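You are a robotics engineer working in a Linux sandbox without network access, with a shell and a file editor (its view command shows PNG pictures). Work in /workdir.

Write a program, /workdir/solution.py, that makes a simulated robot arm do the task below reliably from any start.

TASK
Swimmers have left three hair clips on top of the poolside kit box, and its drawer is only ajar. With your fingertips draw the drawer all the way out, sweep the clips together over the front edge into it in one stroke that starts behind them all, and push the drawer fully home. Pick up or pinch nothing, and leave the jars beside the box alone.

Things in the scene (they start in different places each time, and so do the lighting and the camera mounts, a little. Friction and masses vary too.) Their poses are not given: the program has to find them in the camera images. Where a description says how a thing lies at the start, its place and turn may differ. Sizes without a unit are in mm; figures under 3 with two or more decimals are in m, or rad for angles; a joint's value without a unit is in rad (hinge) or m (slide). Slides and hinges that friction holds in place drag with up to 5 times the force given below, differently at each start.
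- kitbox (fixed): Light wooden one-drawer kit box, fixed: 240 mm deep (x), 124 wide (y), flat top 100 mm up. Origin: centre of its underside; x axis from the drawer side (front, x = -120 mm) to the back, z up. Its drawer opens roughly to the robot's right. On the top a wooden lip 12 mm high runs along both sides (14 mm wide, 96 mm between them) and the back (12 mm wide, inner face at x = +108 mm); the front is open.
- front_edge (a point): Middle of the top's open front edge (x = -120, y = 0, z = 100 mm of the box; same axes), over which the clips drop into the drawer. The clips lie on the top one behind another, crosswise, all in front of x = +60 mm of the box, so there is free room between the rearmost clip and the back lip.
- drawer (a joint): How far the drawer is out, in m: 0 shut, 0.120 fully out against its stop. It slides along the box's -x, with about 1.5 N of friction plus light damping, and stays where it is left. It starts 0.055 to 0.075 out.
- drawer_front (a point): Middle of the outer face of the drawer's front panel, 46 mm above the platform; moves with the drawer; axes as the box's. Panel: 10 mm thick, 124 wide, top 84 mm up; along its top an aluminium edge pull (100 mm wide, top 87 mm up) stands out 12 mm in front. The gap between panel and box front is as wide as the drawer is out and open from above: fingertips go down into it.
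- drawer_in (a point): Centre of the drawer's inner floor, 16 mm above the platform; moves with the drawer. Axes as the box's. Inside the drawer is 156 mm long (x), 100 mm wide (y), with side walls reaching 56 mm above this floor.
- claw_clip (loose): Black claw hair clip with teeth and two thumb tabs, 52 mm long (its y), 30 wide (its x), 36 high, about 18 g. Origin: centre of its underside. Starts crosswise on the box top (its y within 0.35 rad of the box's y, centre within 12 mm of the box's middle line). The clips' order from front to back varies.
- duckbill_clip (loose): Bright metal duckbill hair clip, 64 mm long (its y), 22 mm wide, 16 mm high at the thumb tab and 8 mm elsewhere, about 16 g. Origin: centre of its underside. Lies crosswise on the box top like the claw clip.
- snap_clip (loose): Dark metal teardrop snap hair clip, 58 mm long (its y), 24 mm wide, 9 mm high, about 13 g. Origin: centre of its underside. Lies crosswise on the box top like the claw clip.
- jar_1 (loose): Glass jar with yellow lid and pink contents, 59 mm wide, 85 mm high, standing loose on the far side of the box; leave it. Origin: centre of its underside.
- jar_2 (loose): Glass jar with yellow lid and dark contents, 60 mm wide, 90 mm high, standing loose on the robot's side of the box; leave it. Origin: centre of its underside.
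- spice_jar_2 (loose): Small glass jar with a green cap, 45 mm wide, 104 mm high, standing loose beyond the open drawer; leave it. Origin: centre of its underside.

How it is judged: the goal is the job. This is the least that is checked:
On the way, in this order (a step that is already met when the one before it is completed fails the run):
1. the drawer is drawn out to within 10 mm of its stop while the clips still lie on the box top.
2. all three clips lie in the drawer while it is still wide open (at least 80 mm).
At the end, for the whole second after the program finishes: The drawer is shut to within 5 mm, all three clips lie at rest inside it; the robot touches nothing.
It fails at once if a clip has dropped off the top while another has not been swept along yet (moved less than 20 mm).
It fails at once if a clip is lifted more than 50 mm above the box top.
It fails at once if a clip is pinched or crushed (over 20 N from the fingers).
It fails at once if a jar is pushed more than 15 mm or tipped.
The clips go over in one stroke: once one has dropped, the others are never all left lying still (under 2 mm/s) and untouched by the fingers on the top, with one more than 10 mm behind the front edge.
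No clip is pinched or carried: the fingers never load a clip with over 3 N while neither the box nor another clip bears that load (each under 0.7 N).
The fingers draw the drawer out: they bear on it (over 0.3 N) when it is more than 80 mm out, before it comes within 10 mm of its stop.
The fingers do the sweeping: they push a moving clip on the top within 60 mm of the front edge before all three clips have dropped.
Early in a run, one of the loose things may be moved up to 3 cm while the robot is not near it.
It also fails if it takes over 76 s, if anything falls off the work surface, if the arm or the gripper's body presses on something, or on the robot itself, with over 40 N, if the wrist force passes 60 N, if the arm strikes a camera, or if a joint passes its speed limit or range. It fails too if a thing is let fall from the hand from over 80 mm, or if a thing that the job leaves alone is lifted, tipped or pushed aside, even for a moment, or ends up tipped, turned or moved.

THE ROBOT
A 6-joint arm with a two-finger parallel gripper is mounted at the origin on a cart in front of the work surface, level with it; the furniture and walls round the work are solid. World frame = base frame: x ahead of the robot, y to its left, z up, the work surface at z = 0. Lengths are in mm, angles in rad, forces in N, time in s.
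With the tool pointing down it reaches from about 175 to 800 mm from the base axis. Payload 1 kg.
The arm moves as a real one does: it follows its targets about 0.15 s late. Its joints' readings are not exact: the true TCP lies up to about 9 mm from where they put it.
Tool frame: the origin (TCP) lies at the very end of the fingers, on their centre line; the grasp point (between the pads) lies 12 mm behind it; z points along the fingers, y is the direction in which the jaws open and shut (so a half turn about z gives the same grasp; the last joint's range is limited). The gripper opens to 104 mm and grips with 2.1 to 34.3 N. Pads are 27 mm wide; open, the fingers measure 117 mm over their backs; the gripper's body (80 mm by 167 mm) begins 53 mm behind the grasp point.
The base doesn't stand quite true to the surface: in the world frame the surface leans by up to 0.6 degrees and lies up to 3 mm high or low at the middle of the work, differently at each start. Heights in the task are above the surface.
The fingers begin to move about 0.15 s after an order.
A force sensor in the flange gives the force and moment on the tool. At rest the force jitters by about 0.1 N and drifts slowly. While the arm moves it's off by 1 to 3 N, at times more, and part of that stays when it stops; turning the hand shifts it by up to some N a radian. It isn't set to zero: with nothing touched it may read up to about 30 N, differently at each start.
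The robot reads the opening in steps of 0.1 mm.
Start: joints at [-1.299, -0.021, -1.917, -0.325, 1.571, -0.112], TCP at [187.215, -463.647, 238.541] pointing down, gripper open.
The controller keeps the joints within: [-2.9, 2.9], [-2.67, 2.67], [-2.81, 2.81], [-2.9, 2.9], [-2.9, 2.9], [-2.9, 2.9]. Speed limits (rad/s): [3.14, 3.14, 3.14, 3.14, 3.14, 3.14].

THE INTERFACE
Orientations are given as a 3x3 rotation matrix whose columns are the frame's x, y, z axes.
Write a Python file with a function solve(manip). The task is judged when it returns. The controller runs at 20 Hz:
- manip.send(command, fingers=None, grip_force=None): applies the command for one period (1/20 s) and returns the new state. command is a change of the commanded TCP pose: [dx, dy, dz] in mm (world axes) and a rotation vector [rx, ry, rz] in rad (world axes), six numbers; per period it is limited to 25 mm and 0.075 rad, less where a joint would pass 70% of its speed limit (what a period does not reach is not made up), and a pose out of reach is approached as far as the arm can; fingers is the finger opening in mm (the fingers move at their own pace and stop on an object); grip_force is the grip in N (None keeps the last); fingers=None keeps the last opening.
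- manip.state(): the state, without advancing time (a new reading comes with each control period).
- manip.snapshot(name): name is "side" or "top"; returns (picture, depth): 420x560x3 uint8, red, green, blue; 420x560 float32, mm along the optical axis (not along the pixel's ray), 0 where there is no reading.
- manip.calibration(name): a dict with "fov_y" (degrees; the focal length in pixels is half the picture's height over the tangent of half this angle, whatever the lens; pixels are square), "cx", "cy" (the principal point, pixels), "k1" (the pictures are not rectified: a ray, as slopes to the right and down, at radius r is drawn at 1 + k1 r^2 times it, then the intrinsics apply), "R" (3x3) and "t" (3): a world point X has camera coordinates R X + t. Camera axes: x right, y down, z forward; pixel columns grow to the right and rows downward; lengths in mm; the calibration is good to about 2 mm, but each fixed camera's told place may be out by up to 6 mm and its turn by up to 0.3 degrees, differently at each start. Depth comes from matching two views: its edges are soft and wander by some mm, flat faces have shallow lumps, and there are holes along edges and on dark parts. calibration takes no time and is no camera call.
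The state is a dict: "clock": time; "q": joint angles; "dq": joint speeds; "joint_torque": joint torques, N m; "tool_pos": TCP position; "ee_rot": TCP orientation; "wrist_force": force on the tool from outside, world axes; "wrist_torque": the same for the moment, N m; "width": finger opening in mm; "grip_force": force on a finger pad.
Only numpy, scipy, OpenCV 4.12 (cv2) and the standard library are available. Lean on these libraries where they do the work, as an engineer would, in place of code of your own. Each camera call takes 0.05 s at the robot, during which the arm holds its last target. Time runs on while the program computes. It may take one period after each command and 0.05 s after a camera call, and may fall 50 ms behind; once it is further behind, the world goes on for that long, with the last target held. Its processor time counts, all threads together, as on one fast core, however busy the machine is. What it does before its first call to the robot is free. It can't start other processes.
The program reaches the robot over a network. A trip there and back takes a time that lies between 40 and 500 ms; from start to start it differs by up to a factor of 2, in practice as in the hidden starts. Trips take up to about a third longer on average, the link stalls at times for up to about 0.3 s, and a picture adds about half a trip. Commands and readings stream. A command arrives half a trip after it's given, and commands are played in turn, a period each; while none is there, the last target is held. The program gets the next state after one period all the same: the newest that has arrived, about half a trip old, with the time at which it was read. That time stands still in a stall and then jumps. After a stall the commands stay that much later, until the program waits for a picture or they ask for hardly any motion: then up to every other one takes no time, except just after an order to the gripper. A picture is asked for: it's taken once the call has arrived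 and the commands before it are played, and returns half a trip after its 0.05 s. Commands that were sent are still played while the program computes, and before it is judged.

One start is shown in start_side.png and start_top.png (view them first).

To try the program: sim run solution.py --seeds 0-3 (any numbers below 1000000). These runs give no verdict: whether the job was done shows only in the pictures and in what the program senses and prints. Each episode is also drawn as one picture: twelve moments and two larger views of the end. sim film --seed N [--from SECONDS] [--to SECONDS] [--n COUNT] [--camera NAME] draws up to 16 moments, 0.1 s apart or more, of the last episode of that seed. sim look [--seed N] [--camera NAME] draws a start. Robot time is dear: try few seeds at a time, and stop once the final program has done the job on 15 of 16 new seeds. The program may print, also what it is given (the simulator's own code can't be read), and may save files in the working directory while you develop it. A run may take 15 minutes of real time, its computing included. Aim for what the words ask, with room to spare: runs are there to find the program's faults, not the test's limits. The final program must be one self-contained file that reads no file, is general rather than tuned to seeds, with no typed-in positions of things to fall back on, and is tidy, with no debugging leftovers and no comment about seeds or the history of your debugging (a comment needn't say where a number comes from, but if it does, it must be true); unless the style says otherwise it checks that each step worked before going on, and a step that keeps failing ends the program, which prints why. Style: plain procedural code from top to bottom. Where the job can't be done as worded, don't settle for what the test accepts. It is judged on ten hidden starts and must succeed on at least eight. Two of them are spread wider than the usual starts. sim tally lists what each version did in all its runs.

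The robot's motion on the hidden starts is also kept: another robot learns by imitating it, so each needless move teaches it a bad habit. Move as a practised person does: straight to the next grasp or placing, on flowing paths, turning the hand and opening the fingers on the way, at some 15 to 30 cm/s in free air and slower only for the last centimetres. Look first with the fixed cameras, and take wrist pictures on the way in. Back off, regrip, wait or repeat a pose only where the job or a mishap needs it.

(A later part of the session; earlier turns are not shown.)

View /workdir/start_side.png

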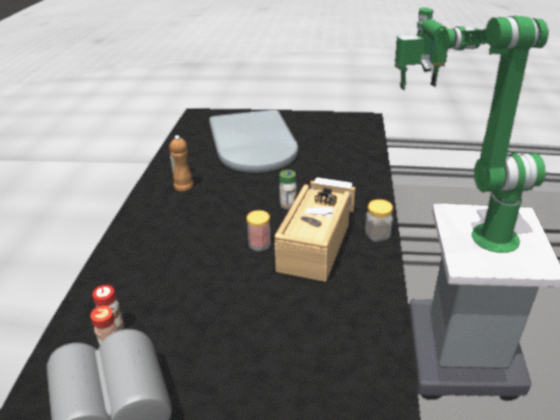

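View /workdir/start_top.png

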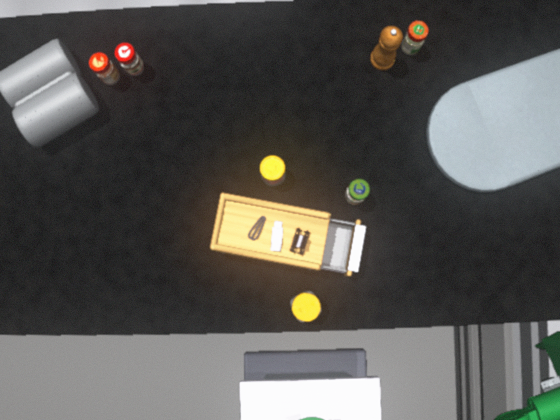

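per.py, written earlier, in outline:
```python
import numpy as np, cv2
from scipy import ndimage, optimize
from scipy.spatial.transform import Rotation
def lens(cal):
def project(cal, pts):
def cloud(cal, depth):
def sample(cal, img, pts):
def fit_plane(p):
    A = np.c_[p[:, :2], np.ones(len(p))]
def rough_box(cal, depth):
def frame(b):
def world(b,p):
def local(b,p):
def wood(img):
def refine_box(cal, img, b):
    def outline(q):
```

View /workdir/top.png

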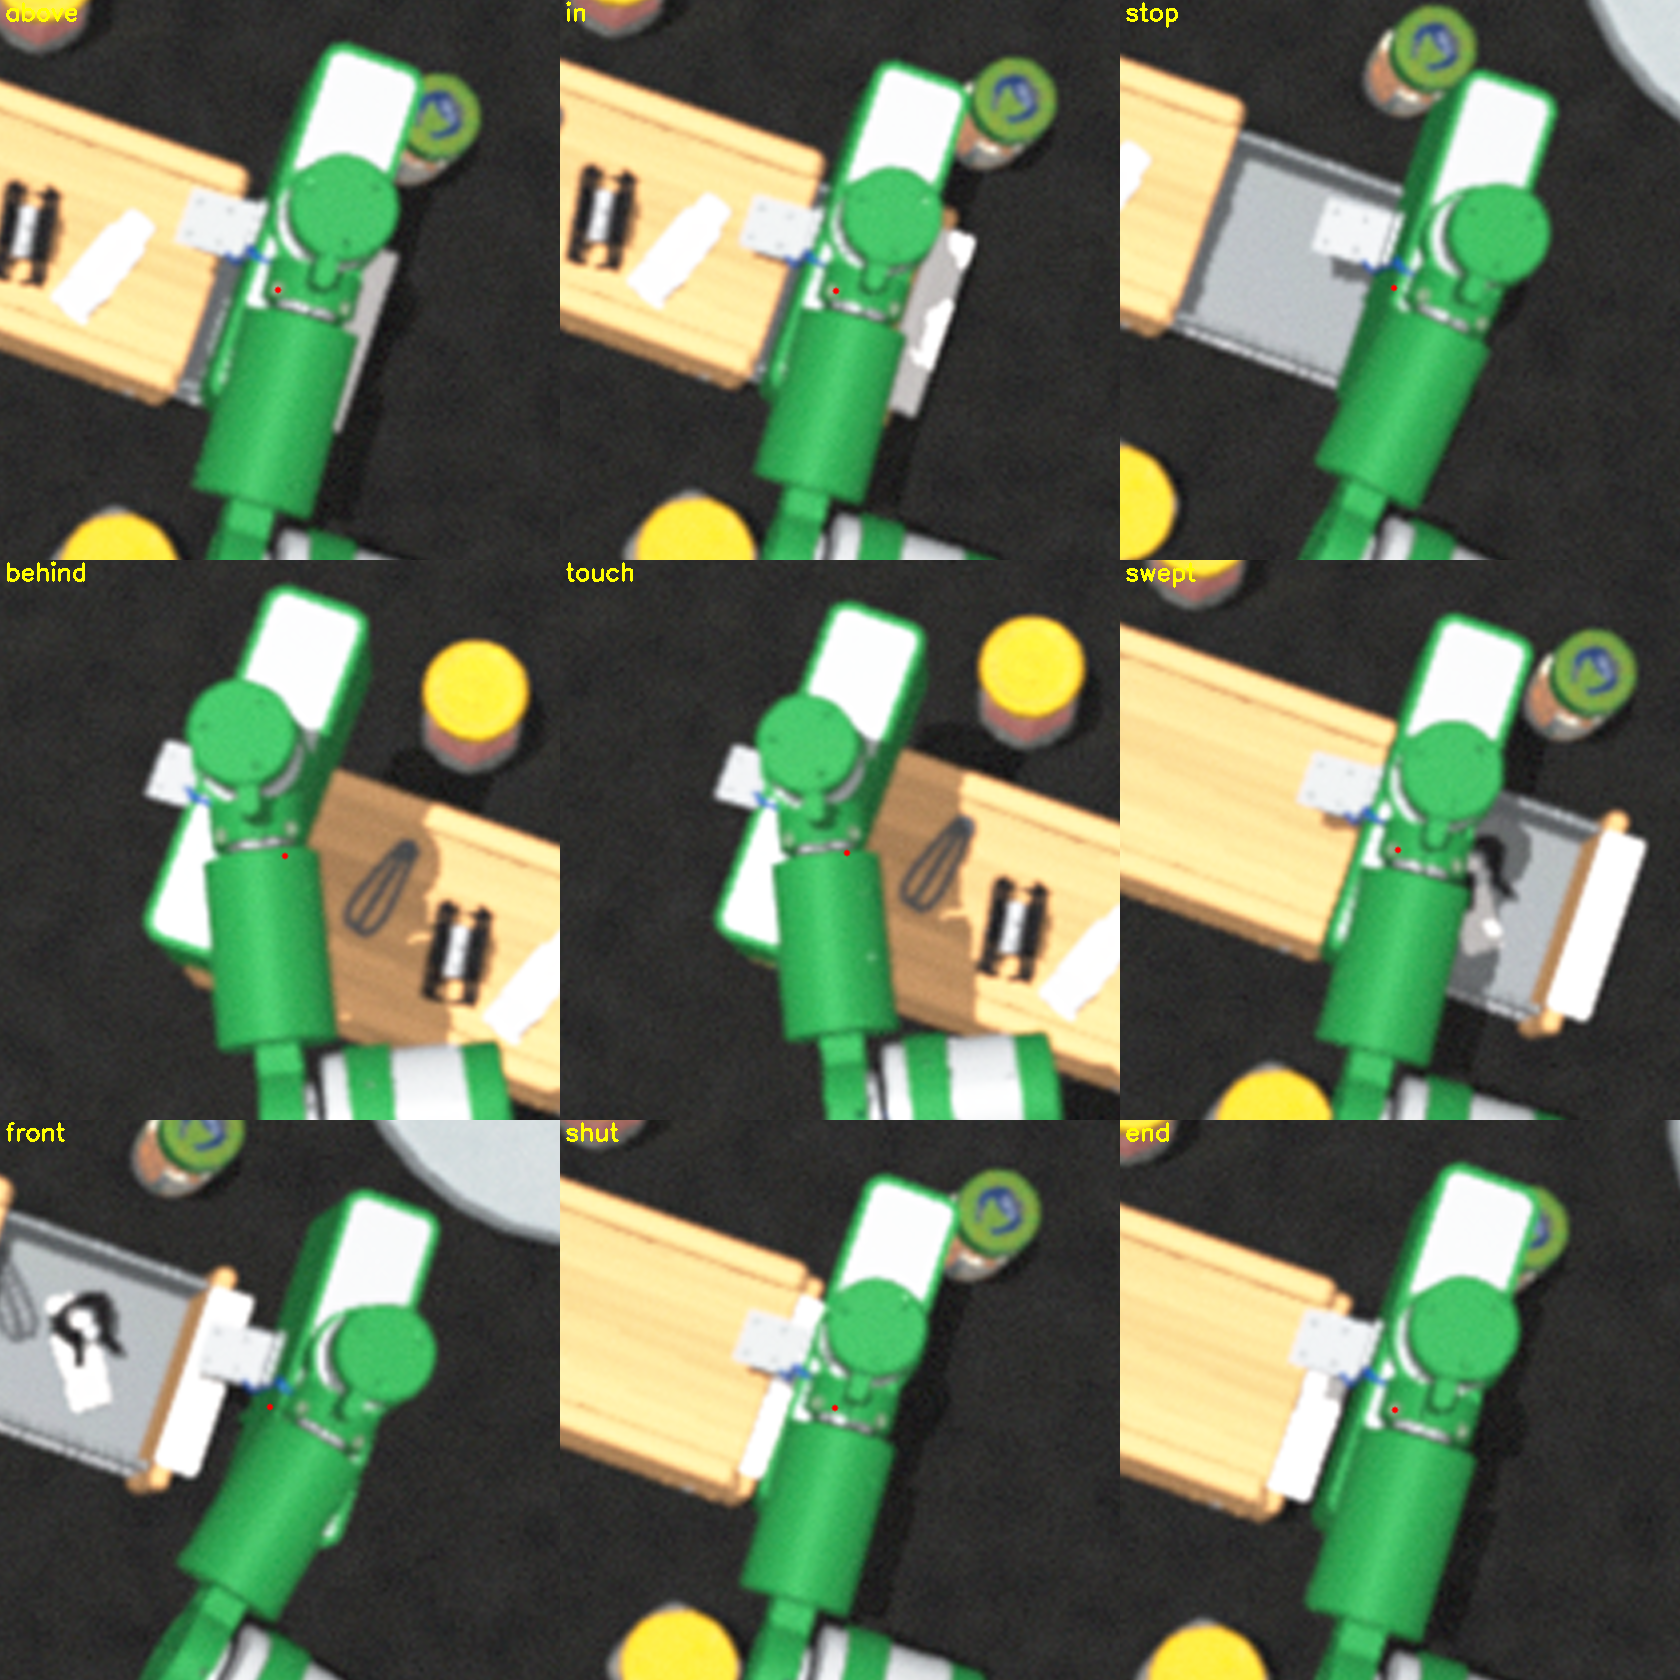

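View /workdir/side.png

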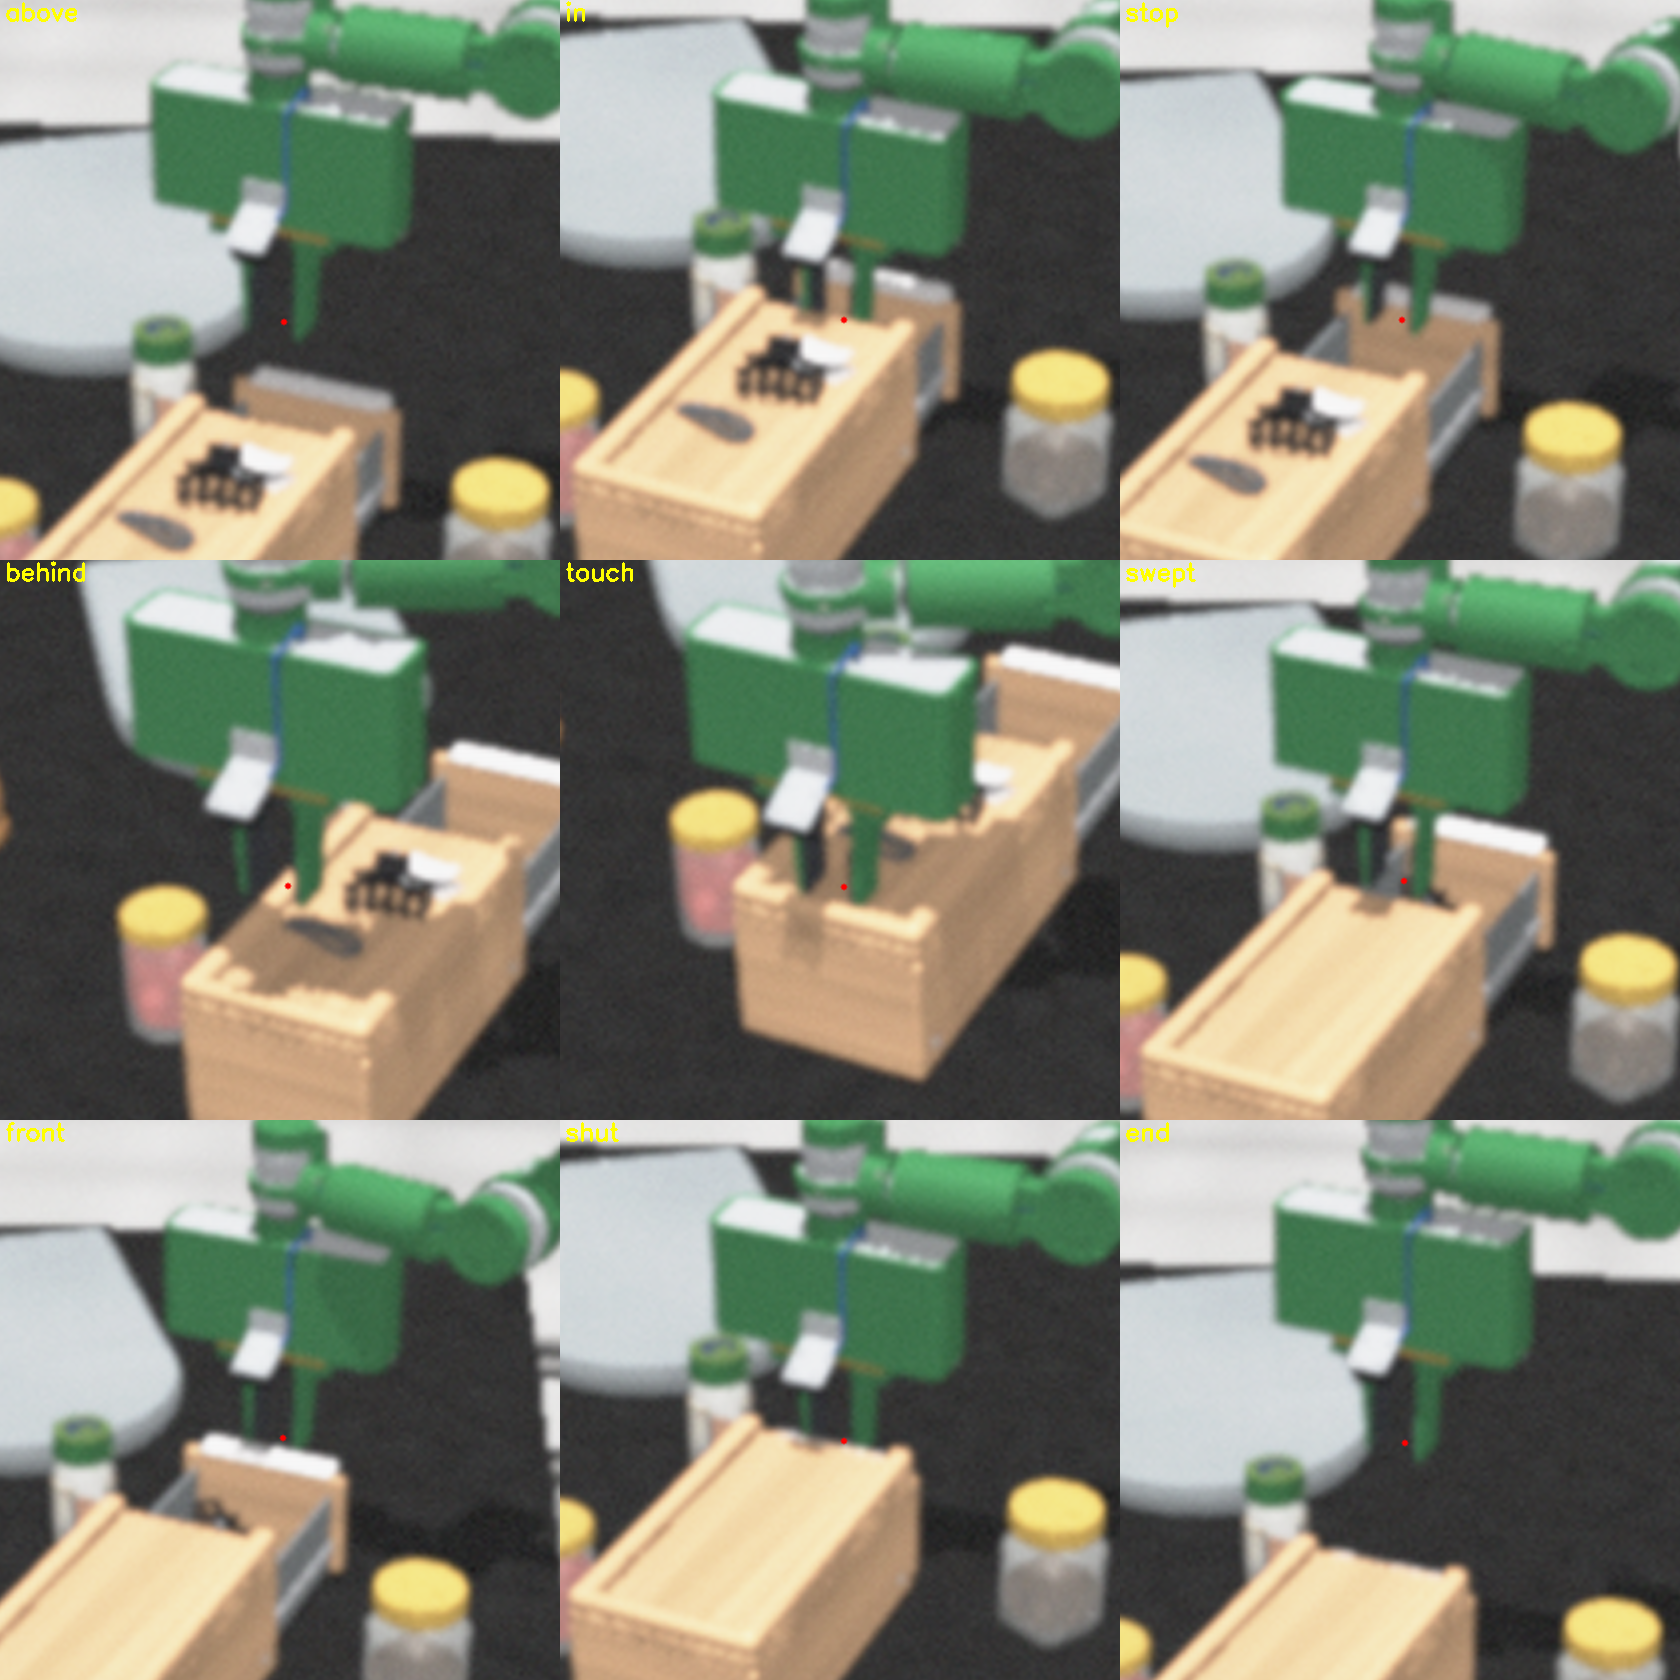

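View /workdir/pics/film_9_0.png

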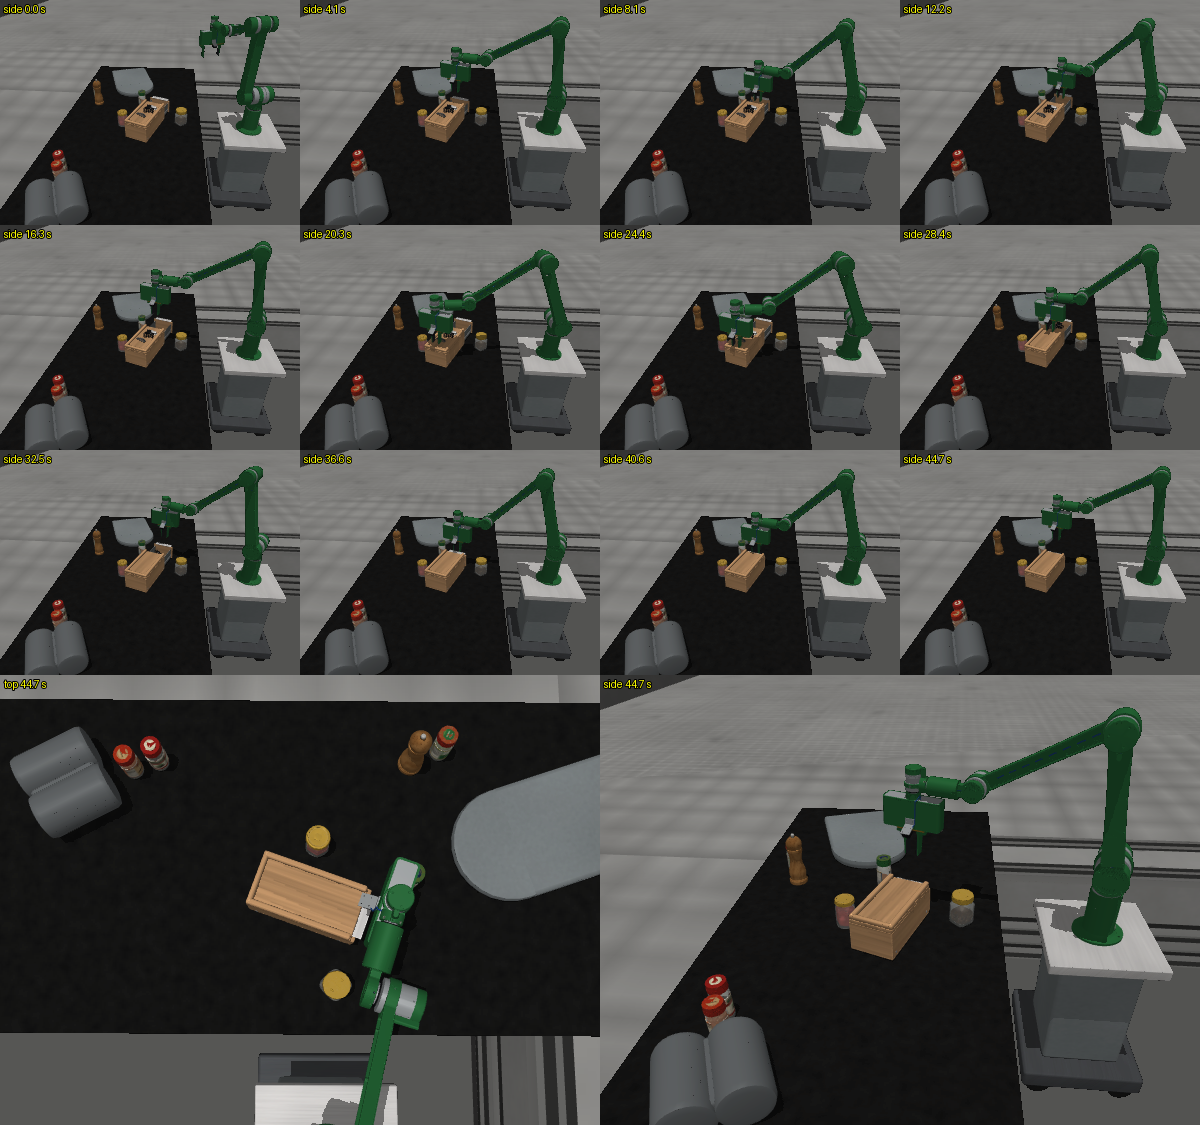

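```bash
cd /workdir; cat > t3.py <<'E'
from per import *
import pickle,sys
np.set_printoptions(suppress=True,linewidth=200,precision=1)
d=pickle.load(open(sys.argv[1],'rb'));b=d['b']
A=np.zeros((1000,1800,3),np.uint8)+60
for tag,a,c,s in d['pics'][1:]:
  for k,(n,p) in enumerate((('top',a),('side',c))):
    P,v,u=cloud(d['cal'][n],p[1]);q=(P-s['tool_pos'])@s['ee_rot'];col=p[0][v,u][:,::-1]
    m=(abs(q[:,0])<95)&(abs(q[:,1])<110)&(q[:,2]<-20)&(q[:,2]>-300)&(P[:,2]>140)
    if k==0:
        w=m&(col.min(1)>190)&(q[:,1]<-40)&(abs(q[:,0])<30)&(q[:,2]<-110); print(tag,np.median(q[w],0),np.percentile(q[w,1],2),w.sum(), s['q'].round(2),s['ee_rot'][:,2]*1000)
    if tag not in('above','behind','end'):continue
    for qq,cc in zip(q[m],col[m]):
        cv2.circle(A,(int(300+600*k+qq[0]*3),int(950+qq[2]*3)),2,cc.tolist(),-1)
        if k: cv2.circle(A,(int(1500+qq[1]*3),int(950+qq[2]*3)),2,cc.tolist(),-1)
for z in range(0,300,20): cv2.putText(A,str(z),(0,950-3*z),0,.4,(0,255,255));A[950-3*z,::4]=200
for x in range(0,1800,60):A[::4,x]=200
cv2.imwrite('a.png',A)
ims=[]
for tag,a,c,s in d['pics'][1:9]:
    X,Y=np.meshgrid(np.arange(-70,70,1/3),np.arange(-110,110,1/3))
    ims.append(sample(d['cal']['top'],a[0],np.dstack([X,Y,X*0-145])@s['ee_rot'].T+s['tool_pos']).astype(np.uint8)[...,::-1].copy())
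    ims[-1][::60,::3]=(0,0,255);ims[-1][::3,30::60]=(0,0,255)
cv2.imwrite('b.png',np.vstack([np.hstack(ims[:4]),np.hstack(ims[4:])]))
E
python3 t3.py data/e5691.pkl
```

View /workdir/a.png

View /workdir/b.png

```text
above [  -3.6  -63.8 -172. ] -89.86382905029411 483 [-0.3  0.2 -2.  -0.6  1.6  1.6] [  -6.    -8.8 -999.9]
in [  -3.9  -64.7 -171.2] -89.96040821165292 442 [-0.3  0.3 -2.  -0.8  1.6  1.6] [  -5.9   -8.6 -999.9]
stop [  -3.6  -62.6 -173.5] -85.73246470332549 449 [-0.5  0.3 -2.1 -0.8  1.6  1.5] [   6.8   20.2 -999.8]
behind [  -3.   -62.7 -175.1] -85.58750273425073 515 [ 0.1  0.4 -1.7 -0.5  1.6  2. ] [  -6.    -8.8 -999.9]
touch [  -3.   -63.  -173.9] -86.61955374141887 453 [ 0.1  0.5 -1.8 -0.7  1.6  2. ] [   -1.6    -8.8 -1000. ]
swept [  -3.4  -64.4 -171.6] -87.51273946032465 470 [-0.3  0.3 -2.  -0.7  1.6  1.7] [  -6.    -8.7 -999.9]
front [  -3.2  -62.8 -173.7] -88.7516804706486 424 [-0.6  0.3 -2.1 -0.8  1.6  1.4] [  -5.8   -8.7 -999.9]
shut [  -2.5  -62.8 -171.1] -85.60284251085963 436 [-0.3  0.3 -2.  -0.8  1.5  1.6] [ -18.5  -42.2 -998.9]
end [  -5.6  -62.3 -169.2] -85.31847755151561 487 [-0.3  0.1 -2.  -0.5  1.6  1.6] [  -6.5   -9.  -999.9]
```

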